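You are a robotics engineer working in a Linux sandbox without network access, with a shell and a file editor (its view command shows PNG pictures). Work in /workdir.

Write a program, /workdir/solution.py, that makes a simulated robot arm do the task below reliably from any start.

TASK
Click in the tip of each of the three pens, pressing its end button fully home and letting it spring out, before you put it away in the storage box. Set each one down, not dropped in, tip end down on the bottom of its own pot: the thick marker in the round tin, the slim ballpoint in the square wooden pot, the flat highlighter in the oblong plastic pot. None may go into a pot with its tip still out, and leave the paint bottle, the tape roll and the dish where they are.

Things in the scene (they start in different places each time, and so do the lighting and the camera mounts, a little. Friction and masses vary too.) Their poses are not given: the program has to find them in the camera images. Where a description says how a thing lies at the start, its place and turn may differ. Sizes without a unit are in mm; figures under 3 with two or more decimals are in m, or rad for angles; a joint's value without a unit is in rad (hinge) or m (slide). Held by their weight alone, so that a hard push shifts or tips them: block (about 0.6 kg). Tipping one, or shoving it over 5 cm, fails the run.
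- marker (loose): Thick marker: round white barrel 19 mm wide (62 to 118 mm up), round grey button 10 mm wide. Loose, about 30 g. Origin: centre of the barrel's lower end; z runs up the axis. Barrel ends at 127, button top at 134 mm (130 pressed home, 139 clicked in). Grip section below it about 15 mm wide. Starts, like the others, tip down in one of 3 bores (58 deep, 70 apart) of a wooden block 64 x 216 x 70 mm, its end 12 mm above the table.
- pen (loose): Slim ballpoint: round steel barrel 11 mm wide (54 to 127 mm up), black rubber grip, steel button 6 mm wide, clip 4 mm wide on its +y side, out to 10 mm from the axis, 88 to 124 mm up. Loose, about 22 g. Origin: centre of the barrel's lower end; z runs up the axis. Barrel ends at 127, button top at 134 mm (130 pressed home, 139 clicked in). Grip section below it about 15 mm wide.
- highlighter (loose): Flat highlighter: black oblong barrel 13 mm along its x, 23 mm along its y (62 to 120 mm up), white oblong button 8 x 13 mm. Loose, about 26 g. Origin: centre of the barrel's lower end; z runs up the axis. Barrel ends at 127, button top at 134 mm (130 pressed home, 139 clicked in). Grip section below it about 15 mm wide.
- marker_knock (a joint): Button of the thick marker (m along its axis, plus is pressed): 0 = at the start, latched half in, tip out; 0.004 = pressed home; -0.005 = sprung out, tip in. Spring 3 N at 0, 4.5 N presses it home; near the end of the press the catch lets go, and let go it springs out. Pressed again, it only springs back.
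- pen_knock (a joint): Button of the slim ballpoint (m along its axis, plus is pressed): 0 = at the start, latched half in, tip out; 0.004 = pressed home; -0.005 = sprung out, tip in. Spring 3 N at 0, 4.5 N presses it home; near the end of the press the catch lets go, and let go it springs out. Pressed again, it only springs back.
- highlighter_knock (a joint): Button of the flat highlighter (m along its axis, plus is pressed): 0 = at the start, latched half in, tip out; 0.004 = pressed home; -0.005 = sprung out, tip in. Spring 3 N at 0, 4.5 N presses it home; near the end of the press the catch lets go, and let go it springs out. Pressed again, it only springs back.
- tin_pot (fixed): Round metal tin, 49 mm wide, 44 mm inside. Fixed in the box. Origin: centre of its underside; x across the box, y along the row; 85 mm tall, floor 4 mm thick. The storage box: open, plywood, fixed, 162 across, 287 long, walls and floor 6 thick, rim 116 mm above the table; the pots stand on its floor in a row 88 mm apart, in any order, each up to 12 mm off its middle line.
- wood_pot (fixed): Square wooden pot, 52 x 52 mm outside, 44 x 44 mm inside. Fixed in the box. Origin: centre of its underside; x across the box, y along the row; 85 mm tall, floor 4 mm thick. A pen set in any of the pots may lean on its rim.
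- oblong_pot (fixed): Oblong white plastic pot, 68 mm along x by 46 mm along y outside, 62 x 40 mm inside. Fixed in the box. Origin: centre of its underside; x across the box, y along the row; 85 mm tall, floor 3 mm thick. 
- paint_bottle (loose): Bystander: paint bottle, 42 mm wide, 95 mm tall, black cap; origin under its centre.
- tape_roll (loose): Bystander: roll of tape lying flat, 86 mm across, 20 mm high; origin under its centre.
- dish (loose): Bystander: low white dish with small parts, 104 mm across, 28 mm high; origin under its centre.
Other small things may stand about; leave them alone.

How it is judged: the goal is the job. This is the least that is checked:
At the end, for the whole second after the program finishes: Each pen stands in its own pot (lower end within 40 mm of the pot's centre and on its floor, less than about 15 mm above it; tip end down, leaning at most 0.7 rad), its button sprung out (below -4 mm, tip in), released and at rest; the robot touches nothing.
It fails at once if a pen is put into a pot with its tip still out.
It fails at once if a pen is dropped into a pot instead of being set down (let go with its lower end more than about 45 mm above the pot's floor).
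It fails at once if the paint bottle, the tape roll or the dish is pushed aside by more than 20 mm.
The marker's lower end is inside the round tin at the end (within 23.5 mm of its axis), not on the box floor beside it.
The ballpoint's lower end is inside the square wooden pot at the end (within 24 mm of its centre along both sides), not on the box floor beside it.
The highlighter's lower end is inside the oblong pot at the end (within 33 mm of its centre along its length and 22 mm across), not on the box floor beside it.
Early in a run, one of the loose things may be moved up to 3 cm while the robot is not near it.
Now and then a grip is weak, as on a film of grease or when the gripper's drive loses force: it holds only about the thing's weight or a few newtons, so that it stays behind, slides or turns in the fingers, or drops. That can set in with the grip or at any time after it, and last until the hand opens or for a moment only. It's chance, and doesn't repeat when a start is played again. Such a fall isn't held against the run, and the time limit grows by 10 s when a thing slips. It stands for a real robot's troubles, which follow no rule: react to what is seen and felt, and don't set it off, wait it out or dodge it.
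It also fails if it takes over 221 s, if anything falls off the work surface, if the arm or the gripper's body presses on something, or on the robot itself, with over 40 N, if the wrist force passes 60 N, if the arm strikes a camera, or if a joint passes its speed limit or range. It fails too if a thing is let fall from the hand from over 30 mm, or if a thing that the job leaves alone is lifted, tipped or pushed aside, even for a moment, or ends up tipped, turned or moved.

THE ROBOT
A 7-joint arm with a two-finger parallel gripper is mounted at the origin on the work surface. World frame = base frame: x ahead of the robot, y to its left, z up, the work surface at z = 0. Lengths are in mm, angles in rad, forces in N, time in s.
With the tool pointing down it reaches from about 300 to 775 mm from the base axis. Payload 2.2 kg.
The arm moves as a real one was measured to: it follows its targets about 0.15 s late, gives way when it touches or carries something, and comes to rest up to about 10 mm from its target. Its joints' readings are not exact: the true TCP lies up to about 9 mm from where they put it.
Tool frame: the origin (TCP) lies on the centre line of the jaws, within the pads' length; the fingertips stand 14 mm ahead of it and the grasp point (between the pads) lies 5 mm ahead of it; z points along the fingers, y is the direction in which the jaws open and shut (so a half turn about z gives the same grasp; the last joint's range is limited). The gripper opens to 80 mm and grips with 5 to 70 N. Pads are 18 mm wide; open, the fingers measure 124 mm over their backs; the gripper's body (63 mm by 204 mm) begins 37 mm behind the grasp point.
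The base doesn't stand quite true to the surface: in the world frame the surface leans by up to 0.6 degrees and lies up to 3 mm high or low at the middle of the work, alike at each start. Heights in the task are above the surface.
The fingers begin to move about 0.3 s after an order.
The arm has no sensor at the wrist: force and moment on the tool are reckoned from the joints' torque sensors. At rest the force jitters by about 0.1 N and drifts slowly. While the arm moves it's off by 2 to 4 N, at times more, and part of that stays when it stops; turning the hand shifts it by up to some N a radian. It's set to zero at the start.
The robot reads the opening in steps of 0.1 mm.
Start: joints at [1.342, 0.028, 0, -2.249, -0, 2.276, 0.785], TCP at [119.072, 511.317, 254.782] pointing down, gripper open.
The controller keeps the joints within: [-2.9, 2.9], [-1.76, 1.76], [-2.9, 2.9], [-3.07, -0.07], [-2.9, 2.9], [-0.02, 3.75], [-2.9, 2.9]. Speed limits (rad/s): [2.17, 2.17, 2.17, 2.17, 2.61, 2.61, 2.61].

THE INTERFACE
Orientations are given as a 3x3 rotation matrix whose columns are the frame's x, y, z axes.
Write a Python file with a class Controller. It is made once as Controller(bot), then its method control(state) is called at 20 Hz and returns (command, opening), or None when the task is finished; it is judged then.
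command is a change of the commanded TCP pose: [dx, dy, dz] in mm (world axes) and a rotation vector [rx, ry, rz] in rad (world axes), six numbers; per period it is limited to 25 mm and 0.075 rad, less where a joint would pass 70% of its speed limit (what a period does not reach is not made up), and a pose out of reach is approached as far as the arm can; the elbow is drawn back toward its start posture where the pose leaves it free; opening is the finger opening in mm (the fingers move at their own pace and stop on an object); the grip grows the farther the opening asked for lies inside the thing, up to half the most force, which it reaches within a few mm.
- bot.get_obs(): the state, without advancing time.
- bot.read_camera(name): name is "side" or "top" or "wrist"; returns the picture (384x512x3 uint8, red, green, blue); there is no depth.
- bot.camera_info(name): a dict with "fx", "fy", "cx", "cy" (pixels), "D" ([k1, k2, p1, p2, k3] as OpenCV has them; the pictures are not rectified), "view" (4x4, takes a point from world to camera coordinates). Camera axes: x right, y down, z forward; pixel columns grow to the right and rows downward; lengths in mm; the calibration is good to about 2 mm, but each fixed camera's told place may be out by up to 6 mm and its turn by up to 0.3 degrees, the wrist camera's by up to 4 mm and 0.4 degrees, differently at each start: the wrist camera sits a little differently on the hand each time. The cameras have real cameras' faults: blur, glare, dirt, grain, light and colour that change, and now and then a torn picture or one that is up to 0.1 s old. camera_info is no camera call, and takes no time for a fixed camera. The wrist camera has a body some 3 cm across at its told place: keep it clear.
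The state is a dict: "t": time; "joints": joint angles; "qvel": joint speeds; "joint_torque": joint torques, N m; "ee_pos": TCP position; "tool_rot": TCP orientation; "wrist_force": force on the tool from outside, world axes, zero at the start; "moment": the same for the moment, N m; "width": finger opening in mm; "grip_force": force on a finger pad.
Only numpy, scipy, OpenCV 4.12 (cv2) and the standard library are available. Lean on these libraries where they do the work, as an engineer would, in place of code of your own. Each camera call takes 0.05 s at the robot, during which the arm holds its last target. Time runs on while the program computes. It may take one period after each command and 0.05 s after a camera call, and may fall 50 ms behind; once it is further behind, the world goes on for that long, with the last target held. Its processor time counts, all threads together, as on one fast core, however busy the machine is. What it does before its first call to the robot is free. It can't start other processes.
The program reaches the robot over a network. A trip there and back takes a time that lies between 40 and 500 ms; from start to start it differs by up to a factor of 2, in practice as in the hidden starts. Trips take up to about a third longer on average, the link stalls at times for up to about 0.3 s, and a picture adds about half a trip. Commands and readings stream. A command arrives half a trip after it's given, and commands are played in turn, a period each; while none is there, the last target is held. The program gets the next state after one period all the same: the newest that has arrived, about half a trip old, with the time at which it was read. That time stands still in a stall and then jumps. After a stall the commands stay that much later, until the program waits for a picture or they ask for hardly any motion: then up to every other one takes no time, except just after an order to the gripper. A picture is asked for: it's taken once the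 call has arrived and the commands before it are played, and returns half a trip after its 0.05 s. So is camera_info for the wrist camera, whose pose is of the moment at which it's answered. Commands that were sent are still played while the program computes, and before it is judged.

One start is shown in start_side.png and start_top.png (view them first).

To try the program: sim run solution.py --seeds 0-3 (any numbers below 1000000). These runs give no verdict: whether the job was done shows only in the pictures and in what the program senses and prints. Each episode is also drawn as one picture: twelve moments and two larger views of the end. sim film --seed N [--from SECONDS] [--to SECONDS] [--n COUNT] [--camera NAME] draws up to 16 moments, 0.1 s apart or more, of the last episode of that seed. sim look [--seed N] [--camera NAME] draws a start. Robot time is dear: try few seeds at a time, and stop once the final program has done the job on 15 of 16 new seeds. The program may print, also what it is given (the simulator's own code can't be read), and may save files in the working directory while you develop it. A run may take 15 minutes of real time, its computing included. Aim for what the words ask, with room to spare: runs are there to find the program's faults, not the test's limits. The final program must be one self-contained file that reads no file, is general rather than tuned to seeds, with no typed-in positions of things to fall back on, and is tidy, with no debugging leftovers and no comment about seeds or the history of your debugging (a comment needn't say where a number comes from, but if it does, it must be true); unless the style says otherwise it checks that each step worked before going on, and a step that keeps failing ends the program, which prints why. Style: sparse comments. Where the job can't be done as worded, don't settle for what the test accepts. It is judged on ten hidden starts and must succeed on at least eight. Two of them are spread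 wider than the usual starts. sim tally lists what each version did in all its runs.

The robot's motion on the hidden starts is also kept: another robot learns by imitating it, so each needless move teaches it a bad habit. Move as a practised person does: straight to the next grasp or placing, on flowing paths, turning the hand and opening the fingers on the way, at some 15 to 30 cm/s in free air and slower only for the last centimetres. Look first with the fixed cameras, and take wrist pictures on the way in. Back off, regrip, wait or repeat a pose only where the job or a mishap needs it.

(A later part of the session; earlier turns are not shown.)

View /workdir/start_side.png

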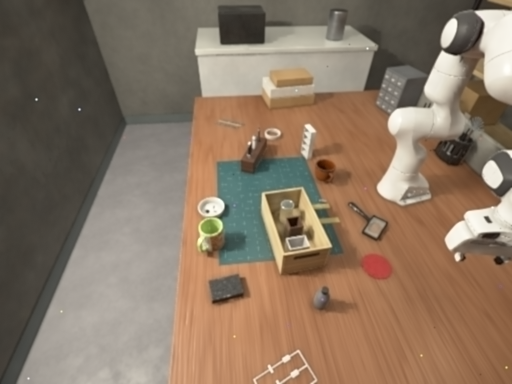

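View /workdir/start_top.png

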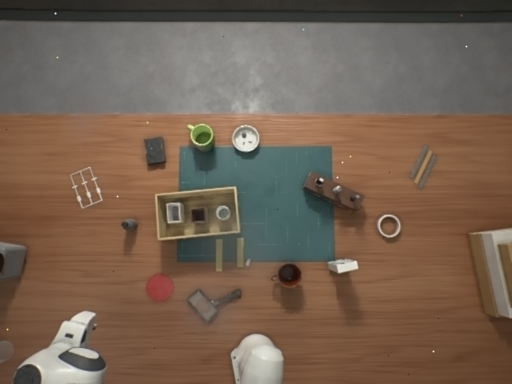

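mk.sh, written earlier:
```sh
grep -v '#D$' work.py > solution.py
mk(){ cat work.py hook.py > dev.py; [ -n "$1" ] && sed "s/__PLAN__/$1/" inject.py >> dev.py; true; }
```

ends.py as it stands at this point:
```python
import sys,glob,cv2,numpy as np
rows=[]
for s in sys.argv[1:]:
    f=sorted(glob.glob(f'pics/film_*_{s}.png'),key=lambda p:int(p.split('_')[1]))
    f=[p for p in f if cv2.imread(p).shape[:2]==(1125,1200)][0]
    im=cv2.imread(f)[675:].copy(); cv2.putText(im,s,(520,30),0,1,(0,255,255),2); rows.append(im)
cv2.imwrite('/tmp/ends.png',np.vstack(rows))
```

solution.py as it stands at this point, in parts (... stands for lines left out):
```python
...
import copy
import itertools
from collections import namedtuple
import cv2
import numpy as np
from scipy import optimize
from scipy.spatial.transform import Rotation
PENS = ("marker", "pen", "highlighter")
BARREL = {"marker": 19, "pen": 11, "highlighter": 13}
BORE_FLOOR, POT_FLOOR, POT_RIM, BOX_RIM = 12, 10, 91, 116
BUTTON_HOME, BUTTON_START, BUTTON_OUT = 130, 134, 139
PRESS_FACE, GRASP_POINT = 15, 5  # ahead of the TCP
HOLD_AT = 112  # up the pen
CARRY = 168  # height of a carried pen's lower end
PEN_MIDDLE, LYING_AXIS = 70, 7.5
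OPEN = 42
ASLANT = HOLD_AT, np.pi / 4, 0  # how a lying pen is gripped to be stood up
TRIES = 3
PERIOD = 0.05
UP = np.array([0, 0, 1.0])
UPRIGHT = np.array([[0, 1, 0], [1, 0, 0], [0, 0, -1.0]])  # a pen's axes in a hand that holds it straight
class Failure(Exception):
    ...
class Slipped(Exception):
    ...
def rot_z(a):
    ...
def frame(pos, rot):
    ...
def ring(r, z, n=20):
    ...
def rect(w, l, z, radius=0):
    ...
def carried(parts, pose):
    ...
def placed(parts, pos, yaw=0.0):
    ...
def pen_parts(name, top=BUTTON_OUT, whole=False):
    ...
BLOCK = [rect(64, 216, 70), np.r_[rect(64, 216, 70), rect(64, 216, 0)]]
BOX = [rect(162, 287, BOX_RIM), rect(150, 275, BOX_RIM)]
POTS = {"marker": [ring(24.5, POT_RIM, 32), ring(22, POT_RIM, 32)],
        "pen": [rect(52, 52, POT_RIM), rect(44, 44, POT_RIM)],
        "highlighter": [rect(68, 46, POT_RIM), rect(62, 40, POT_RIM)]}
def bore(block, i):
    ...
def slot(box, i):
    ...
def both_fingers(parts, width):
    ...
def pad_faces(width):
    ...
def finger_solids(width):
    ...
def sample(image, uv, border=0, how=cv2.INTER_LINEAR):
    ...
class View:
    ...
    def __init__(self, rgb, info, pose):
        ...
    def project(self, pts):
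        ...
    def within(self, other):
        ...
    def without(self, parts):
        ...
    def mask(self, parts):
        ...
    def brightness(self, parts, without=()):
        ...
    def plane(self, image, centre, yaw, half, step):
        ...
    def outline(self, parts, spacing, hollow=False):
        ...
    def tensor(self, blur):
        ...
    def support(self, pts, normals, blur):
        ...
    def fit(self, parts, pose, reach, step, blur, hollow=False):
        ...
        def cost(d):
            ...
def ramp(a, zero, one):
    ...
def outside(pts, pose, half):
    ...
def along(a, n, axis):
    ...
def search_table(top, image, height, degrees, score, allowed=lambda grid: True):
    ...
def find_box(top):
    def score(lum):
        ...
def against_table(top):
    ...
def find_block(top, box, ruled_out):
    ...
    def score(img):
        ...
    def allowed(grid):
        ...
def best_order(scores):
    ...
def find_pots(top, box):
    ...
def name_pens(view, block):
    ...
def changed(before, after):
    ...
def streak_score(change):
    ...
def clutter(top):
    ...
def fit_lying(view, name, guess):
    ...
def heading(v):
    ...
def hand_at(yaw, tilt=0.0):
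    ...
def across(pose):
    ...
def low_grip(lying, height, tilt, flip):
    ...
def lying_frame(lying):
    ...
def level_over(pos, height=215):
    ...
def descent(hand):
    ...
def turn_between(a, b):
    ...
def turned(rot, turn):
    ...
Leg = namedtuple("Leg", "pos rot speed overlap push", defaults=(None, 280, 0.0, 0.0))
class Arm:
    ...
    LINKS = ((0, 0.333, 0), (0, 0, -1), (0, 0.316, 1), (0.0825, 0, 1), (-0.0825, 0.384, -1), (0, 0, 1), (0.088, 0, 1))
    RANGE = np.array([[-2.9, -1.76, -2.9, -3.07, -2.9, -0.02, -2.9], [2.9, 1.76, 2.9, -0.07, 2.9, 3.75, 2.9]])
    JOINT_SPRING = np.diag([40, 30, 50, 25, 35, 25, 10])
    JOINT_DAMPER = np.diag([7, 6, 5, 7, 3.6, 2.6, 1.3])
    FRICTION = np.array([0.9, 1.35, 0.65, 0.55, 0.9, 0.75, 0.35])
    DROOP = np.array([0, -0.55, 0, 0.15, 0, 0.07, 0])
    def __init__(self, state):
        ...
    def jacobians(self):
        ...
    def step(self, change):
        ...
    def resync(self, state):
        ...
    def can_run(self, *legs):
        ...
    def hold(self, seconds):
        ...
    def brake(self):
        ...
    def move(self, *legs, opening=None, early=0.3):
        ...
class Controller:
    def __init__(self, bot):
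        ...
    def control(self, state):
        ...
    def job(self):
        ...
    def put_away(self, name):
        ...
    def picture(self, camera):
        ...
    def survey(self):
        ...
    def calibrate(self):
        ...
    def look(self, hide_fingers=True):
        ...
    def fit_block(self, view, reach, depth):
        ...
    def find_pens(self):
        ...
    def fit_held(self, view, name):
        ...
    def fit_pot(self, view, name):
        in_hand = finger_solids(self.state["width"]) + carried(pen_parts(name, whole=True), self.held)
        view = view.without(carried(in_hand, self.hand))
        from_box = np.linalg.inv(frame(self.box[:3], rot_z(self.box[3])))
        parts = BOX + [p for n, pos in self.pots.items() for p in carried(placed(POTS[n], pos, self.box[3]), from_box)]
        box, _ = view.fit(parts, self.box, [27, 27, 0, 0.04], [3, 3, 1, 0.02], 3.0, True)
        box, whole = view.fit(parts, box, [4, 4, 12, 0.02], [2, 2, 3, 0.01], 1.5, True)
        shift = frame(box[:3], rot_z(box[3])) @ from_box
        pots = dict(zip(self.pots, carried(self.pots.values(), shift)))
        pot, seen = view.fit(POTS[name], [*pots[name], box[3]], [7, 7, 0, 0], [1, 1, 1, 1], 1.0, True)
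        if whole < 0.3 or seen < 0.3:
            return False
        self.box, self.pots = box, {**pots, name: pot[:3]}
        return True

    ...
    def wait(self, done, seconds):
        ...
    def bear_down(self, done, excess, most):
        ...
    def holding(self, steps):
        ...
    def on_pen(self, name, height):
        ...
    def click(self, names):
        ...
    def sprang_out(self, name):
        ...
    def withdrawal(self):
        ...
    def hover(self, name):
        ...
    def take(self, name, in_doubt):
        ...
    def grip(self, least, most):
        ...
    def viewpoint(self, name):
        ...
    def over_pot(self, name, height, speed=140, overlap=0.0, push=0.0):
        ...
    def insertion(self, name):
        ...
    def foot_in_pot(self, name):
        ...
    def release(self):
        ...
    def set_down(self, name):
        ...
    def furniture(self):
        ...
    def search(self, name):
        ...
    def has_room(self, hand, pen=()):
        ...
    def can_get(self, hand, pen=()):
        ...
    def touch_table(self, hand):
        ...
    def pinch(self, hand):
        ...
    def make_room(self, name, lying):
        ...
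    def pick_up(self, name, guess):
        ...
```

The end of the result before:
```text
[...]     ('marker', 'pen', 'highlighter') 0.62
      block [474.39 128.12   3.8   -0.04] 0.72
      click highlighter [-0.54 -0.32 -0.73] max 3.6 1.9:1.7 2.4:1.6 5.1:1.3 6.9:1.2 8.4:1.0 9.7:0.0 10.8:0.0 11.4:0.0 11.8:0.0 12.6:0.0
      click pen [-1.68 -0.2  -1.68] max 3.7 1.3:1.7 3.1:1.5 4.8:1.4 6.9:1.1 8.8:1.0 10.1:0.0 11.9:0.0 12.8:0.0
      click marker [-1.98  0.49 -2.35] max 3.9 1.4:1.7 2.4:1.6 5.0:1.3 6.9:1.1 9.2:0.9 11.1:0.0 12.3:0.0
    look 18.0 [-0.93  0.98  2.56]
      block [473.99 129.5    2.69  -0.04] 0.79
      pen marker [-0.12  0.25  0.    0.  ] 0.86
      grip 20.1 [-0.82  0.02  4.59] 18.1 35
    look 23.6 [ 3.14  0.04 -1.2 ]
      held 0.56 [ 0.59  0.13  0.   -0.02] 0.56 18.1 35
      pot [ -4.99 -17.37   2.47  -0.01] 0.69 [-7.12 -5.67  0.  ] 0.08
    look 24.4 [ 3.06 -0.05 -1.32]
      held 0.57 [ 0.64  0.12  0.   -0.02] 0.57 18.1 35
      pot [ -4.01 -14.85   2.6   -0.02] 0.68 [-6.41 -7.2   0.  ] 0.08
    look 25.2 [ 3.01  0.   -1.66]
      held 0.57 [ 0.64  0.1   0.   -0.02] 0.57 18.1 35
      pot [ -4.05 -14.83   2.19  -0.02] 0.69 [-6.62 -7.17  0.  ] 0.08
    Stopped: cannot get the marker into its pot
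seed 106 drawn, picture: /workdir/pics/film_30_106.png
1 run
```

```bash
cd /workdir && cat show.py hook.py; cat > t20.py <<'E'
import pickle,numpy as np,cv2,solution as S
d=pickle.load(open('data/r103463881.pkl','rb'))
print(d.keys())
for k,v in d.items():
    if k!='log': print(k,len(v),[type(x) for x in v[0]] if isinstance(v,list) else type(v))
E
python3 t20.py
```

View /tmp/m0.png

```text
import pickle,sys,glob,os
from solution import *
np.set_printoptions(precision=1, suppress=True, linewidth=200)
def load(a):
    f=sorted(glob.glob('data/r*.pkl'),key=os.path.getmtime)[int(a)] if a.startswith('-') else f'data/r{a}.pkl'
    return pickle.load(open(f,'rb'))
if __name__=='__main__':
  d=load(sys.argv[1])
  if len(sys.argv)==2:
    ims=[cv2.putText(im[...,::-1].copy(),'%d %.1f'%(i,o['t']),(5,20),0,.6,(0,255,255),2) for i,(n,im,o) in enumerate(d['pics'])]
    while len(ims)%4: ims.append(ims[0]*0)
    cv2.imwrite('/tmp/m0.png',np.vstack([np.hstack(ims[i:i+4]) for i in range(0,len(ims),4)]))
  else:
    for st,p,R,op,_ in d['log'][::int(sys.argv[4])]:
      if float(sys.argv[2])<st['t']<float(sys.argv[3]):
        print('%.2f'%st['t'],p,st['ee_pos'],Rotation.from_matrix(st['tool_rot']@R.T).as_rotvec()*1000,st['wrist_force'],op,round(st['width'],1),round(st['grip_force'],1))


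import pickle, os, time
np.set_printoptions(precision=2, suppress=True, linewidth=200)
class Spy:
    def __init__(s, bot, rec): s.bot, s.rec = bot, rec
    def get_obs(s): return s.bot.get_obs()
    def camera_info(s, n):
        s.rec['info'][n] = i = s.bot.camera_info(n); return i
    def read_camera(s, n):
        im = s.bot.read_camera(n); s.rec['pics'].append((n, im, s.bot.get_obs())); return im
Base = Controller
class Controller(Base):
    def __init__(s, bot):
        s.rec = dict(info={}, pics=[], log=[])
        s.file = 'data/r%d.pkl' % (int.from_bytes(os.urandom(3)) + int(1e8))
        print(s.file)
        Base.__init__(s, Spy(bot, s.rec)); s.n = 0
    def save(s):
        s.rec['mount'] = getattr(s, 'mount', None); pickle.dump(s.rec, open(s.file, 'wb'))
    def control(s, st):
        try: out = Base.control(s, st)
        except Exception:
            s.save(); raise
        s.rec['log'].append((st, s.arm.pos.copy(), s.arm.rot.copy(), s.arm.opening, s.arm.sent))
        if out is None or len(s.rec['log']) % 100 == 0: s.save()
        return out
dict_keys(['info', 'pics', 'log', 'mount'])
info 2 <class 'dict'>
pics 7 [<class 'str'>, <class 'numpy.ndarray'>, <class 'dict'>]
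mount 4 <class 'numpy.ndarray'>
```

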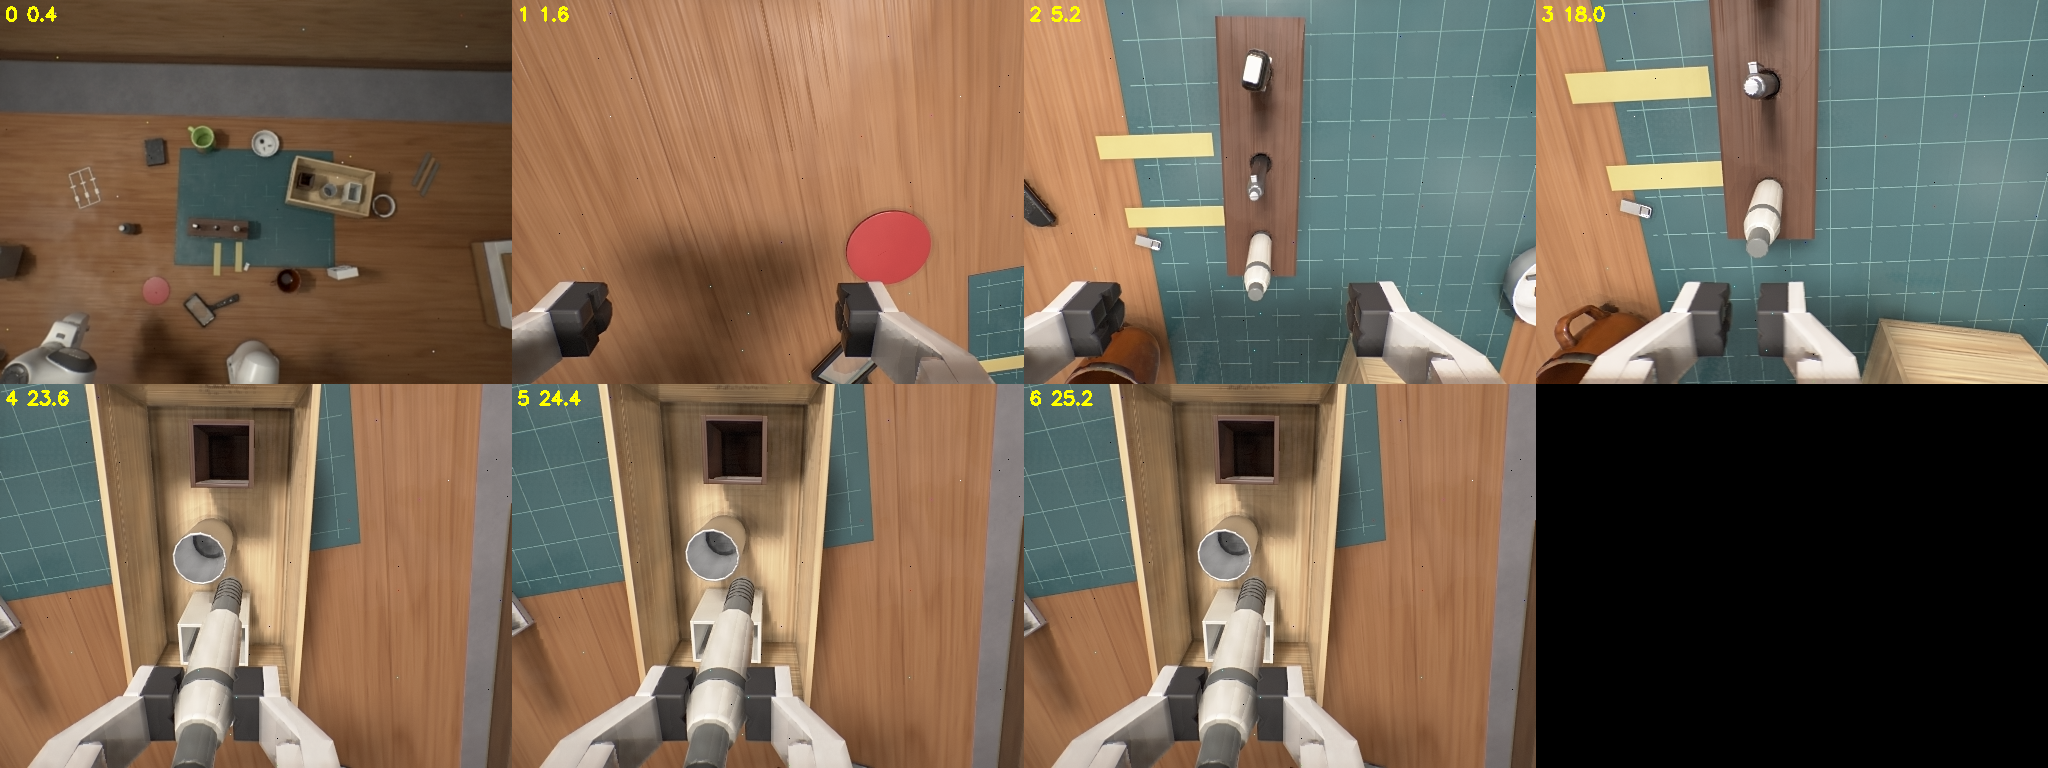

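```bash
cd /workdir && cat > t20.py <<'E'
from show import *
np.set_printoptions(precision=1)
for f in sorted(glob.glob('data/r1*.pkl'),key=os.path.getmtime):
    d=pickle.load(open(f,'rb'))
    if 'top' not in d['info']: continue
    i=d['info']['top']; im=[p for p in d['pics'] if p[0]=='top'][0][1]
    top=View(im,i,np.linalg.inv(i['view'])); box,_=find_box(top); pots,lead=find_pots(top,box)
    print(f[6:10],'%.2f'%lead,*[(n[:3],((p-slot(box,k))@rot_z(box[3]))[:2].round(1).tolist()) for k,(n,p) in enumerate(pots.items())])
v=top.rgb.copy(); v=cv2.resize(v,None,fx=8,fy=8,interpolation=cv2.INTER_CUBIC)
for n,p in pots.items():
    cv2.polylines(v,[np.int32(top.project(placed(POTS[n],p,box[3])[0])*8+4)],True,(255,0,0))
cv2.polylines(v,[np.int32(top.project(placed(BOX,box[:3],box[3])[0])*8+4)],True,(255,0,0))
cv2.imwrite('/tmp/z.png',v[140*8:230*8,270*8:400*8,::-1])
E
python3 t20.py
```

View /tmp/z.png

```text
1121 0.51 ('mar', [6.0, 0.0]) ('hig', [7.5, -0.0]) ('pen', [12.0, 3.0])
1123 0.62 ('pen', [3.0, 0.0]) ('hig', [-0.0, 3.0]) ('mar', [-0.0, 1.5])
1109 0.66 ('hig', [4.5, -3.0]) ('pen', [0.0, 0.0]) ('mar', [-6.0, -6.0])
1081 0.52 ('mar', [-7.5, -3.0]) ('pen', [3.0, -1.5]) ('hig', [-6.0, -4.5])
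1025 0.66 ('mar', [-0.0, 3.0]) ('pen', [-10.5, -0.0]) ('hig', [-9.0, 0.0])
1124 0.66 ('mar', [-0.0, 3.0]) ('pen', [-10.5, -0.0]) ('hig', [-9.0, 0.0])
1068 0.66 ('mar', [-0.0, 3.0]) ('pen', [-10.5, -0.0]) ('hig', [-9.0, 0.0])
1135 0.60 ('hig', [10.5, 1.5]) ('pen', [12.0, -1.5]) ('mar', [7.5, -1.5])
1118 0.19 ('pen', [9.0, -0.0]) ('mar', [10.5, 0.0]) ('hig', [-7.5, -0.0])
1007 0.57 ('hig', [0.0, -1.5]) ('pen', [3.0, 0.0]) ('mar', [7.5, -4.5])
1043 0.67 ('mar', [1.5, -0.0]) ('pen', [12.0, -0.0]) ('hig', [-7.5, -1.5])
1023 0.62 ('pen', [4.5, -0.0]) ('mar', [0.0, -1.5]) ('hig', [-3.0, -3.0])
1049 0.49 ('hig', [-4.5, 1.5]) ('pen', [-9.0, 0.0]) ('mar', [9.0, 1.5])
1016 0.74 ('hig', [4.5, -1.5]) ('pen', [1.5, -0.0]) ('mar', [12.0, 0.0])
1034 0.29 ('hig', [-3.0, 1.5]) ('mar', [18.0, -6.0]) ('pen', [9.0, 6.0])
```

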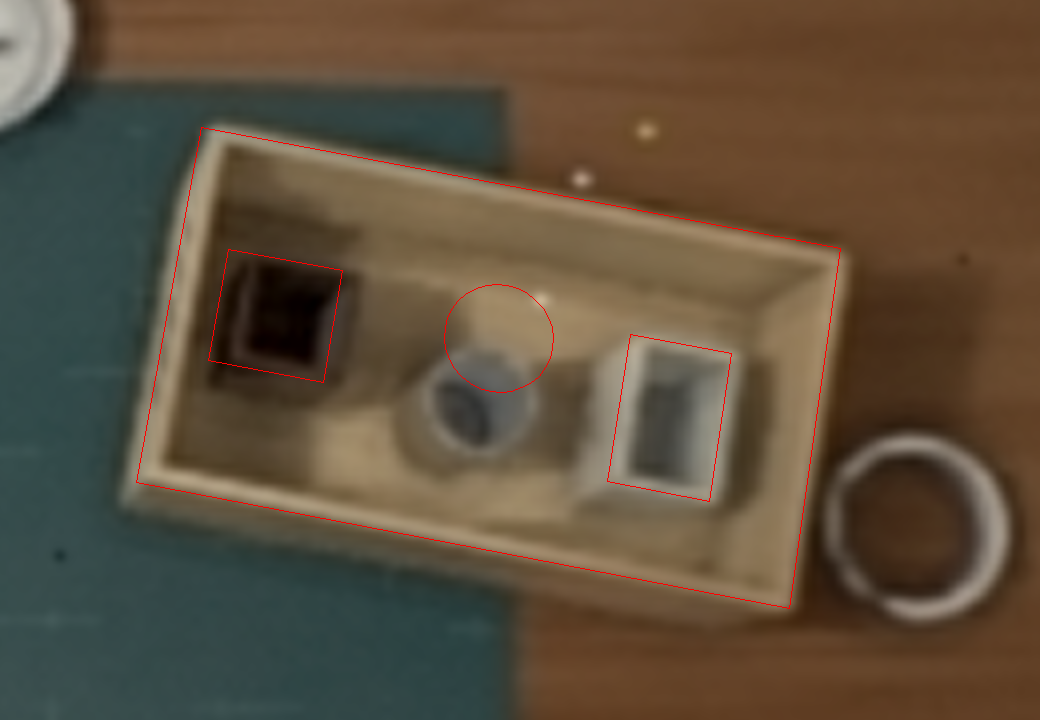

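```bash
cd /workdir && ls t*.py; grep -l "looks/top" *.py | xargs tail -n 25 | head -80
```

```text
t1.py
t10.py
t11.py
t12.py
t13.py
t14.py
t15.py
t16.py
t17.py
t18.py
t19.py
t2.py
t20.py
t3.py
t4.py
t5.py
t6.py
t7.py
t8.py
t9.py
==> calib_looks.py <==
d=pickle.load(open('data/p0.pkl','rb')); info=d['top'][1]
ref=View(d['top'][0],info,np.linalg.inv(info['view']))
def corners(v):
    L=cv2.GaussianBlur(v.log,(0,0),1); t=L[...,1]-L[...,0]; m=np.uint8((t>0.02)&(L[...,2]>L[...,0])); m[:125]=0; m[290:]=0; m[:,:150]=0; m[:,370:]=0
    m=cv2.morphologyEx(m,cv2.MORPH_OPEN,np.ones((5,5))); n,lab,st,_=cv2.connectedComponentsWithStats(m)
    keep=[i for i in range(1,n) if st[i,4]>400 and st[i,1]+st[i,3]>160]; return np.float32(np.isin(lab,keep))
def ext(m):
    c=np.vstack([x[:,0] for x in cv2.findContours(np.uint8(m),0,1)[0]]).astype(np.float32); return cv2.minAreaRect(c)
r0=ext(corners(ref)); print(r0); S={}
for s in range(96):
    v=View(cv2.imread(f'looks/top_{s}.png')[...,::-1].copy(),info,ref.pose)
    best=None
    for dz in range(-60,61,15):
        p=ref.pose.copy(); p[2,3]+=dz; v.pose=p
        def score(lum):
            sides = []
            for axis, offset, length in ((0, 26, 91), (1, 47, 49)):
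                a, b = lum - np.roll(lum, 2, axis), lum - np.roll(lum, -2, axis)
                ridge = along(np.clip(np.minimum(a, b) / 2 + (a + b) / 4, -0.1, 0.4), length, 1 - axis)
                sides += [np.roll(ridge, k, axis) for k in (offset, -offset)]
            return (sum(sides) / 4 + np.minimum.reduce(sides)) / 2
        sc=search_table(v,v.log[...,:2].mean(2),116,np.radians(np.arange(-40,41,2.5)),score,lambda g:True)[1]
        if best is None or sc>best[0]: best=sc,dz
    S[s]=best[1]
print(S); pickle.dump(S,open('looks/dz.pkl','wb'))

==> t1.py <==
from solution import *
import pickle,time,sys
np.set_printoptions(precision=2, suppress=True, linewidth=200)
d=pickle.load(open('data/p0.pkl','rb')); info=d['top'][1]; dz=pickle.load(open('looks/dz.pkl','rb'))
out=[];seeds=eval(sys.argv[1])
for s in seeds:
    P=np.linalg.inv(info['view']); P[2,3]+=dz[s]
    im=cv2.imread(f'looks/top_{s}.png'); v=View(im[...,::-1].copy(),info,P); im=cv2.resize(v.rgb[...,::-1],None,fx=1,fy=1)
    t=time.process_time(); b=find_box(v); k=find_block(v,b[0]); pots,l=find_pots(v,b[0])
    for c in placed(BOX[:1],b[0][:3],b[0][3])+placed(BLOCK[:1],k[0][:3],k[0][3])+[placed(POTS[n],p,b[0][3])[0] for n,p in pots.items()]:
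        cv2.polylines(im,[(v.project(c)*16).astype(np.int32)],True,(255,0,255),1,cv2.LINE_AA,4)
    out.append(cv2.putText(im[120:290,110:400].copy(),'%d box %.2f blk %.2f pots %.2f'%(s,b[1],k[1],l),(2,165),0,.5,(0,255,255),1))
while len(out)%7: out.append(out[0]*0)
cv2.imwrite(sys.argv[2],np.vstack([np.hstack(out[i:i+7]) for i in range(0,len(out),7)]))

==> t2.py <==
from vis import *
import pickle
d=pickle.load(open('data/p0.pkl','rb')); info=d['top'][1]
rows=[]
for s in (0,2,3,6,9,11,13,14,18,22):
    im=cv2.imread(f'looks/top_{s}.png')[110:310,100:420,::-1]
    L=cv2.medianBlur(np.log(im.astype(np.float32)+12),3)
    wood=np.median(L[(L[...,0]-L[...,1])>0.05],0); D=L-wood
    print(s,np.exp(wood).round())
    f=[D[...,1]*120,(D[...,0]-D[...,1])*400,(D[...,1]-D[...,2])*400]
    rows.append(np.hstack([im[...,::-1]]+[cv2.applyColorMap(np.clip(x+160,0,255).astype(np.uint8),cv2.COLORMAP_TURBO) for x in f]))
cv2.imwrite('/tmp/m0.png',np.vstack(rows))

==> t9.py <==
from solution import *
import pickle
from multiprocessing import Pool
np.set_printoptions(precision=2, suppress=True, linewidth=200)
d=pickle.load(open('data/p0.pkl','rb')); info=d['top'][1]; dz=pickle.load(open('looks/dz.pkl','rb'))
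def view(s):
    P=np.linalg.inv(info['view']); P[2,3]+=dz[s]
    return View(cv2.imread(f'looks/top_{s}.png')[...,::-1].copy(),info,P)
def one(s):
    v=view(s); b=find_box(v)[0]; k,sc=find_block(v,b)
    if s==11: k=np.array([440,-225,0,-.08])
    if s in(11,84): k=v.fit(BLOCK[:1],k,[45,45,0,.1],[3,3,1,.03],1.0)[0]
    log = cv2.medianBlur(v.log, 3); middle = log[60:-60, 60:-60]; D=log - np.median(middle[middle[..., 0] - middle[..., 1] > 0.05], 0)
    r,g,bb=np.median(D[v.mask(placed(BLOCK[:1],k[:3],k[3]))>0],0)
    return b,k,np.array([sc,r-g,g-bb,g])
if __name__=='__main__':
    R=Pool(4).map(one,range(96)); pickle.dump(R,open('looks/truth.pkl','wb'))
    A=np.array([r[2] for r in R]); print(np.percentile(A,[0,5,50,95,100],axis=0))
    for s in np.argsort(A[:,0])[:12]: print(s,A[s],R[s][1])
    K=np.array([r[1] for r in R]);B=np.array([r[0] for r in R]); print(K.min(0),K.max(0),B.min(0),B.max(0))
```

```bash
cd /workdir && cat > t21.py <<'E'
from t9 import *
def fp(top,box,img):
    x, y = np.meshgrid(*[np.arange(-26, 27) * 1.5] * 2, indexing="ij")
    inset = {"marker": np.hypot(x, y) - 23, "highlighter": np.maximum(abs(x) - 32.5, abs(y) - 21.5)}
    shapes = {n: np.float32(np.exp(-(d / 3.5) ** 2) + 0.3 * (d < 0)) for n, d in inset.items()}
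    shapes["pen"] = -np.float32(ramp(np.maximum(abs(x), abs(y)), 28, 20))
    scores, places = [], []
    for i in range(3):
        patch, grid = top.plane(img, slot(box, i) + POT_RIM * UP, box[3], (57, 45), 1.5)
        peaks = {n: cv2.minMaxLoc(cv2.matchTemplate(patch, s, cv2.TM_CCOEFF_NORMED)) for n, s in shapes.items()}
        scores.append({n: p[1] for n, p in peaks.items()})
        places.append({n: np.array([p[3][1]*1.5-18,p[3][0]*1.5-6]) for n, p in peaks.items()})
    order, lead = best_order(scores)
    return order,lead,np.array([p[n] for n,p in zip(order,places)])
def two(s):
    if isinstance(s,str):
        d=pickle.load(open(s,'rb')); i=d['info']['top']; v=View([p for p in d['pics'] if p[0]=='top'][0][1],i,np.linalg.inv(i['view']))
    else: v=view(s)
    b=find_box(v)[0]
    return [fp(v,b,v.log[...,2]-k*v.log[...,0]) for k in (0,.3,.5,.65)]
if __name__=='__main__':
    import glob
    S=list(range(96))+glob.glob('data/r1*.pkl'); R=Pool(4).map(two,S)
    for k in range(4):
        print(k,'order diff',[s for s,r in zip(S,R) if r[k][0]!=r[0][0]],'lead',np.percentile([r[k][1] for r in R],[0,5,50]),'edge',[s for s,r in zip(S,R) if abs(r[k][2][:,0]).max()>16], 'diff',[s for s,r in zip(S,R) if abs(r[k][2]-r[2][2]).max()>5])
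E
python3 t21.py
```

```text
0 order diff [] lead [0.19 0.24 0.58] edge ['data/r103463881.pkl'] diff [39, 54, 72, 'data/r103463881.pkl']
1 order diff [] lead [0.23 0.27 0.6 ] edge [] diff [39, 54, 72]
2 order diff [] lead [0.28 0.31 0.6 ] edge [72] diff []
3 order diff [] lead [0.29 0.35 0.57] edge [39, 72] diff [39]
```

```bash
cd /workdir && python3 - <<'E'
s=open('work.py').read()
s=s.replace('''    scores, places = [], []
    for i in range(3):
        patch, grid = top.plane(top.log[..., 2].copy(), slot''','''    pale, scores, places = top.log[..., 2] - 0.35 * top.log[..., 0], [], []
    for i in range(3):
        patch, grid = top.plane(pale, slot''')
s=s.replace('''        pot, seen = view.fit(POTS[name], [*pots[name], box[3]], [7, 7, 0, 0], [1, 1, 1, 1], 1.0, True)
''','''        place = frame(slot(box, list(pots).index(name)), rot_z(box[3]))
        aside, _ = view.within(place).fit(POTS[name], np.zeros(4), [18, 6, 0, 0], [1.5, 1.5, 1, 1], 1.5, True)
        pot, seen = view.fit(POTS[name], [*(place @ [*aside[:3], 1])[:3], box[3]], [3, 3, 0, 0], [1, 1, 1, 1], 1.0, True)
        print("  narrow", view.fit(POTS[name], [*pots[name], box[3]], [7, 7, 0, 0], [1, 1, 1, 1], 1.0, True)[0] - pot, aside)  #D
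''')
open('work.py','w').write(s)
E
. ./mk.sh; cat > t22.py <<'E'
import pickle,glob,os,types
from work import *
np.set_printoptions(precision=1,suppress=True,linewidth=200)
for f in sorted(glob.glob('data/r1*.pkl'),key=os.path.getmtime):
    d=pickle.load(open(f,'rb'))
    if 'top' not in d['info'] or d['mount'] is None: continue
    i=d['info']['top']; top=View(d['pics'][0][1],i,np.linalg.inv(i['view']))
    c=Controller.__new__(Controller); c.box,_=find_box(top); c.pots,_=find_pots(top,c.box); c.held=frame((HOLD_AT + GRASP_POINT) * UP, UPRIGHT)
    for n,im,s in d['pics']:
        if n!='wrist' or not 5<s['width']<25: continue
        name=min(c.pots,key=lambda k:np.linalg.norm((c.pots[k]-s['ee_pos'])[:2]))
        if np.linalg.norm((c.pots[name]-s['ee_pos'])[:2])>40: continue
        c.state=s; c.hand=frame(s['ee_pos'],s['tool_rot']); v=View(im,d['info']['wrist'],c.hand@d['mount']); v.hidden[-22:]=1
        print(f[6:10],name,end=' '); c.fit_pot(v,name)
E
python3 t22.py | paste - - | sed 's/  */ /g'
```

```text
1121 pen narrow [ 0. -0.2 0. 0. ] [ 9.6 -0.3 0. 0. ]	 pot [ -0.7 -14.1 5.3 -0. ] 0.64 [-3.8 -4. 0. ] 0.72
1121 highlighter narrow [0. 0. 0. 0.] [ 8.4 -2.1 0. 0. ]	 pot [-1.1 -1. -2.3 0. ] 0.73 [ 0.3 -2.3 0. ] 0.75
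1121 marker narrow [-0. -0. 0. 0.] [ 8.6 -3.2 0. 0. ]	 pot [-1.1 2.6 0.4 -0. ] 0.78 [ 2.7 -2.2 0. ] 0.75
1123 marker narrow [-0.1 -0. 0. 0. ] [3.8 0. 0. 0. ]	 pot [ 1.1 -5.8 3.1 0. ] 0.7 [ 3.8 -1. 0. ] 0.7
1123 highlighter narrow [-0. -0. 0. 0.] [-0.2 2.5 0. 0. ]	 pot [-1.9 -2.6 0.8 0. ] 0.7 [ 0.1 -0.9 0. ] 0.74
1123 pen narrow [-0. -0. 0. 0.] [2.5 0.8 0. 0. ]	 pot [-1.6 -0.7 -3.5 -0. ] 0.7 [-0.7 0.9 0. ] 0.67
1109 pen narrow [-0.1 0.1 0. 0. ] [ 0.7 -2. 0. 0. ]	 pot [ 7.4 -7.2 6.5 0. ] 0.68 [-0.5 -2.3 0. ] 0.68
1109 marker narrow [-0.1 -0.1 -0. 0. ] [-4.5 -1.9 0. 0. ]	 pot [ 0.9 -2.3 0.7 0. ] 0.7 [2.3 4. 0. ] 0.69
1109 highlighter narrow [ 0. -0. -0. 0.] [ 2.5 -0.4 0. 0. ]	 pot [-1.5 0.6 -0.1 -0. ] 0.73 [-0.2 2.1 0. ] 0.74
1081 highlighter narrow [ 0. -0. 0. 0.] [-8.2 -0.4 0. 0. ]	 pot [ 7.5 -6.5 4.6 -0. ] 0.65 [-2.1 4.3 0. ] 0.79
1081 marker narrow [-0. 0.1 0. 0. ] [-6.7 -1.4 0. 0. ]	 pot [-2.4 -0. -1.1 -0. ] 0.68 [-0.1 1.9 0. ] 0.72
1081 pen narrow [0.1 0. 0. 0. ] [ 0.5 -0.8 0. 0. ]	 pot [0.9 0.3 0.8 0. ] 0.66 [-2.5 -0.6 0. ] 0.6
1025 highlighter narrow [-0. -0. 0. 0.] [-8.5 0.1 0. 0. ]	 pot [ -4.6 -13.7 1.3 -0. ] 0.81 [0.5 0.1 0. ] 0.77
1068 highlighter narrow [1.8 0.3 0. 0. ] [-9.8 -0.1 0. 0. ]	 pot [ -4.8 -13. 1.8 -0. ] 0.66 [-0.7 -0.2 0. ] 0.45
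1068 pen narrow [-0. 0.2 0. 0. ] [-11.3 -1.7 0. 0. ]	 pot [-1.1 -0.6 -0. -0. ] 0.72 [-0.8 0.1 0. ] 0.51
1135 marker narrow [ 0. -0. 0. 0.] [11.8 -0.5 0. 0. ]	 pot [ -6.8 -16.1 5.6 0. ] 0.78 [2.6 0.2 0. ] 0.73
1135 pen narrow [0. 0. 0. 0.] [11.9 -1.5 0. 0. ]	 pot [-2.6 -2. -0.8 0. ] 0.77 [0.7 2.8 0. ] 0.7
1135 highlighter narrow [0.6 2.3 0. 0. ] [11.2 -1.8 0. 0. ]	 pot [-1.6 -0.2 -1.2 0. ] 0.77 [-0.2 -3.6 0. ] 0.68
1118 highlighter narrow [-0. -0. 0. 0.] [-8.9 0.3 0. 0. ]	 pot [ 1.1 -8.6 6.7 -0. ] 0.71 [-1.3 0.4 0. ] 0.73
1118 marker narrow [0.1 0.2 0. 0. ] [ 9.9 -1.6 0. 0. ]	 pot [-0.6 0.4 -1.3 -0. ] 0.82 [-1.4 -0. 0. ] 0.6
1118 pen narrow [-0. 0. 0. 0.] [ 8.9 -0.4 0. 0. ]	 pot [ 0.1 -2.2 -1.9 0. ] 0.8 [ 0.3 -0.5 0. ] 0.79
1007 marker narrow [-0.7 0.1 0. 0. ] [ 8.6 -1.7 0. 0. ]	 pot [11.7 -7.7 4.8 -0. ] 0.73 [1.9 1. 0. ] 0.65
1007 pen narrow [0. 0. 0. 0.] [2.3 0.1 0. 0. ]	 pot [ 0. -1.1 0.5 0. ] 0.71 [-1. -1.1 0. ] 0.74
1007 highlighter narrow [-0.2 -0.1 0. 0. ] [1.3 0.6 0. 0. ]	 pot [-1.3 0.3 -1.2 0. ] 0.73 [1.7 1.6 0. ] 0.84
1049 pen narrow [ 0. -0. 0. 0.] [-10.4 0.8 0. 0. ]	 pot [ 4.5 -10.1 0.7 0. ] 0.72 [-1. 1.2 0. ] 0.48
1049 marker narrow [ 0.1 0. -0. 0. ] [8.6 0. 0. 0. ]	 pot [ 1. -1. 2.2 -0. ] 0.74 [ 0.1 -1.5 0. ] 0.44
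1049 highlighter narrow [ 0.1 0.1 -0. 0. ] [-6.2 0.9 0. 0. ]	 pot [-1.7 1.5 -3.9 -0. ] 0.69 [-2.2 -0.1 0. ] 0.54
1016 highlighter narrow [ 0.1 -0. 0. 0. ] [ 5. -0.9 0. 0. ]	 pot [ 9.1 -7.5 3.2 -0. ] 0.58 [0.1 0.6 0. ] 0.37
1016 pen narrow [-0. -0.1 0. 0. ] [0.5 0.7 0. 0. ]	 pot [ 0.9 -1.8 2.4 -0. ] 0.64 [-0.6 2.2 0. ] 0.5
1016 marker narrow [0. 0.1 0. 0. ] [10.8 1.8 0. 0. ]	 pot [ 0.4 2.9 1.2 -0. ] 0.73 [-0.6 1.9 0. ] 0.43
1034 marker narrow [-0.1 0. 0. 0. ] [-11.5 1.4 0. 0. ]	 pot [ -4.3 -13.5 2.9 -0. ] 0.71 [0.7 2.8 0. ] 0.69
1034 marker narrow [-0. -0. 0. 0.] [-11.5 4.7 0. 0. ]	 pot [ 0.3 -1. -0.8 -0. ] 0.75 [0.4 3.3 0. ] 0.71
1034 marker narrow [ 0. -0. 0. 0.] [-11.7 5. 0. 0. ]	 pot [ 0.1 -0.3 0.1 0. ] 0.78 [-0. 0.4 0. ] 0.7
```

```bash
cd /workdir && sed -i '/print("  narrow"/d; s/\[18, 6, 0, 0\], \[1.5, 1.5, 1, 1\]/[18, 7.5, 0, 0], [1.5, 1.5, 1, 1]/' work.py && . ./mk.sh && sim run solution.py --seeds 106,108,109,110 && python3 ends.py 106 108 109 110
```

View /tmp/ends.png

```text
seed 106: ran (58.01 s, 1.38 s of it while the program computed)
  peaks (forces smoothed over 0.04 s; joint_speed as a share of its limit): {'wrist_N': 7.99, 'joint_speed': 0.42}
  printed:
    Pressing the marker again.
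    All three pens are clicked in and put away.
seed 108: ran (51.33 s, 1.36 s of it while the program computed)
  peaks (forces smoothed over 0.04 s; joint_speed as a share of its limit): {'wrist_N': 7.8, 'joint_speed': 0.42}
  printed:
    All three pens are clicked in and put away.
seed 109: ran (55.47 s, 1.39 s of it while the program computed)
  peaks (forces smoothed over 0.04 s; joint_speed as a share of its limit): {'wrist_N': 9.98, 'joint_speed': 0.52}
  printed:
    Pressing the marker again.
    All three pens are clicked in and put away.
seed 110: ran (59.1 s, 1.43 s of it while the program computed)
  peaks (forces smoothed over 0.04 s; joint_speed as a share of its limit): {'wrist_N': 8.64, 'joint_speed': 0.37}
  printed:
    Pressing the pen again.
    All three pens are clicked in and put away.
seed 106 drawn, picture: /workdir/pics/film_34_106.png
seed 108 drawn, picture: /workdir/pics/film_34_108.png
seed 109 drawn, picture: /workdir/pics/film_34_109.png
seed 110 drawn, picture: /workdir/pics/film_34_110.png
4 run
```

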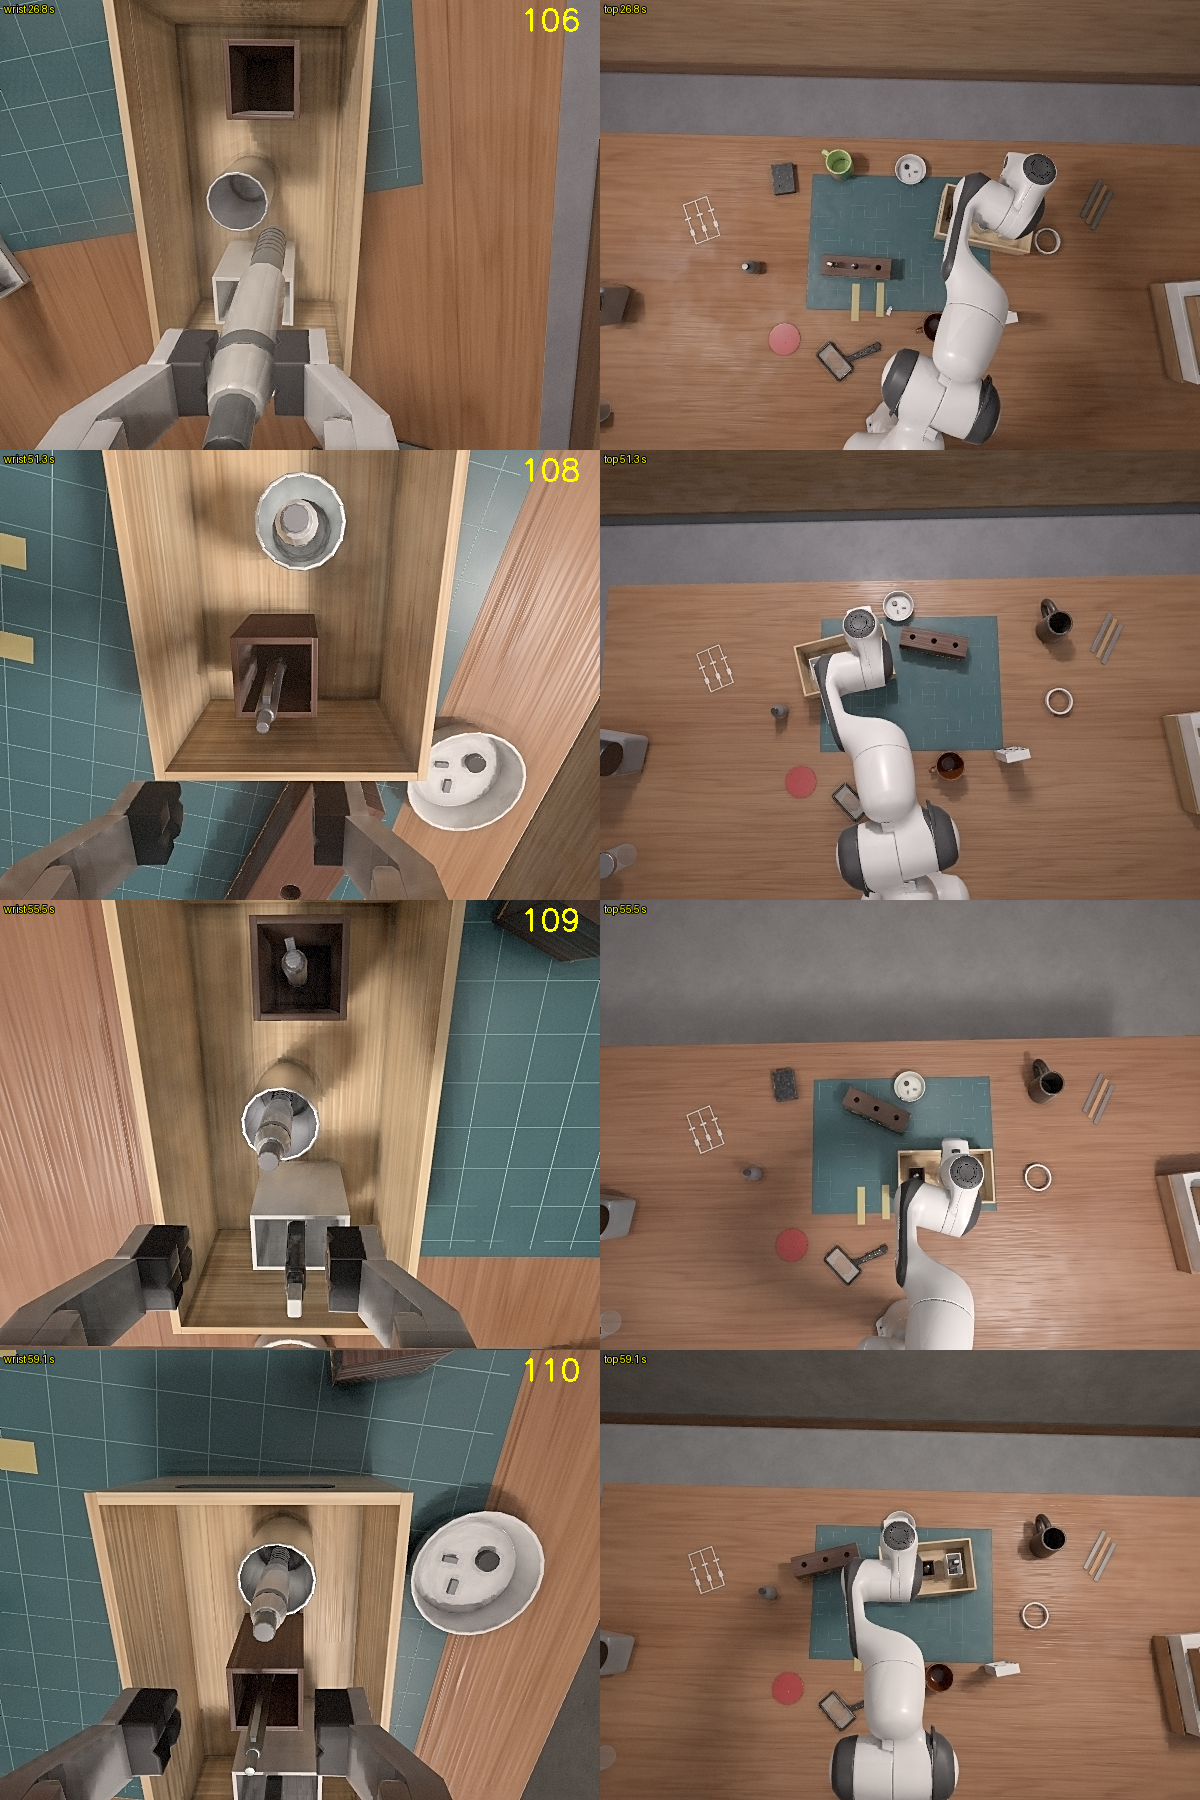

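```bash
cd /workdir && sed -i 's/\[:2\]==(1125,1200)\]\[0\]/[:2]==(1125,1200)][-1]/' ends.py && . ./mk.sh && mk && sim run dev.py --seeds 109,110 | grep -v "look\|block\|held"
```

```text
seed 109: ran (51.43 s, 1.32 s of it while the program computed)
  peaks (forces smoothed over 0.04 s; joint_speed as a share of its limit): {'wrist_N': 9.12, 'joint_speed': 0.52}
  printed:
    data/r109126745.pkl
    survey [ 444. -135.    0.    0.] 0.19 ['highlighter', 'marker', 'pen'] 0.42
    calibrate [-0.02  2.73 -1.77  0.  ] 0.67 lag 0.47
    ('pen', 'highlighter', 'marker') 0.68
      click marker [ 0.14 -0.16  0.82] max 4.6 1.6:1.7 2.8:1.6 4.2:1.5 5.6:1.3 8.1:1.1 9.6:0.2 10.5:0.0 10.8:0.0 11.1:0.0 12.1:0.0
      click highlighter [-2.05 -0.1  -0.39] max 4.5 1.4:1.8 2.2:1.7 4.3:1.4 5.3:1.3 8.2:0.9 10.5:0.0 11.3:0.0 12.2:0.0
      click pen [-1.7   0.06 -1.47] max 5.2 2.2:1.7 3.7:1.5 5.4:1.3 8.1:1.0 10.2:0.0 11.7:0.0 12.3:0.0 13.0:0.0
      pen pen [-0.5  -0.15  0.    0.  ] 0.58
      grip 20.0 [0.06 0.68 4.67] 10.1 35
      pot [-0.02  1.27  1.42 -0.  ] 0.79 [-0.75 -0.33  0.  ] 0.59
      seat 24.8 [-0.37  1.29 -0.5 ] 4.4 3.2790545737235166
      pen highlighter [-0.37 -0.47  0.   -0.02] 0.66
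      grip 30.1 [-1.5   1.53  5.04] 12.8 35
      pot [-1.72 -0.31 -0.72 -0.  ] 0.81 [ 0.3 -0.8  0. ] 0.87
      seat 36.2 [-1.95  2.65 -1.93] 8.1 4.61345973927484
      pen marker [-0.53 -0.25  0.    0.  ] 0.52
      grip 42.1 [-0.42  1.11  4.85] 18.1 35
      pot [1.   1.3  0.87 0.  ] 0.78 [0.76 0.24 0.  ] 0.77
      seat 48.2 [-2.89  2.33 -2.92] 7.4 4.991980352571495
    All three pens are clicked in and put away.
seed 110: ran (54.48 s, 1.36 s of it while the program computed)
  peaks (forces smoothed over 0.04 s; joint_speed as a share of its limit): {'wrist_N': 8.53, 'joint_speed': 0.37}
  printed:
    data/r111450918.pkl
    survey [618.08 -75.96   0.     0.13] 0.17 ['highlighter', 'pen', 'marker'] 0.41
    calibrate [-3.35 -0.3  -3.83  0.  ] 0.59 lag 0.57
    ('pen', 'highlighter', 'marker') 0.46
      click marker [-1.16 -0.87 -1.61] max 4.3 1.5:1.7 2.9:1.6 3.8:1.5 6.2:1.2 8.1:1.1 10.4:0.0 11.4:0.0 12.0:0.0
      click highlighter [-1.54 -0.62 -2.18] max 4.5 1.1:1.8 1.9:1.7 4.5:1.4 6.8:1.2 9.6:0.2 11.4:0.0 12.2:0.0 12.7:0.0
      click pen [-1.86 -0.38 -2.8 ] max 4.0 1.1:1.8 2.6:1.6 4.7:1.4 7.2:1.1 9.3:0.9 11.4:0.0 12.8:0.0
      pen pen [-0.13 -0.07  0.    0.  ] 0.57
      grip 21.2 [0.23 0.63 4.78] 10.5 10
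      pot [ 6.9  -9.3   2.88 -0.01] 0.73 [ 1.37 -0.28  0.  ] 0.74
      seat 26.4 [-0.95  1.61  1.16] 4.0 5.510355688471034
      pen highlighter [-0.44  0.14  0.    0.11] 0.54
      grip 32.5 [-0.87  0.62  5.04] 12.8 35
      pot [-1.53  0.99  0.54 -0.  ] 0.77 [ 3.09 -1.61  0.  ] 0.85
      seat 38.9 [-1.56  2.7  -1.09] 7.4 4.8760236277187525
      pen marker [0.22 0.53 0.   0.  ] 0.26
      grip 45.2 [-0.75  0.82  4.57] 18.3 35
      pot [ 2.2   0.62  1.44 -0.  ] 0.8 [0.51 0.51 0.  ] 0.74
      seat 51.1 [-2.06  1.3  -1.8 ] 6.7 4.452057143748312
    All three pens are clicked in and put away.
seed 109 drawn, picture: /workdir/pics/film_36_109.png
seed 110 drawn, picture: /workdir/pics/film_36_110.png
2 run
```

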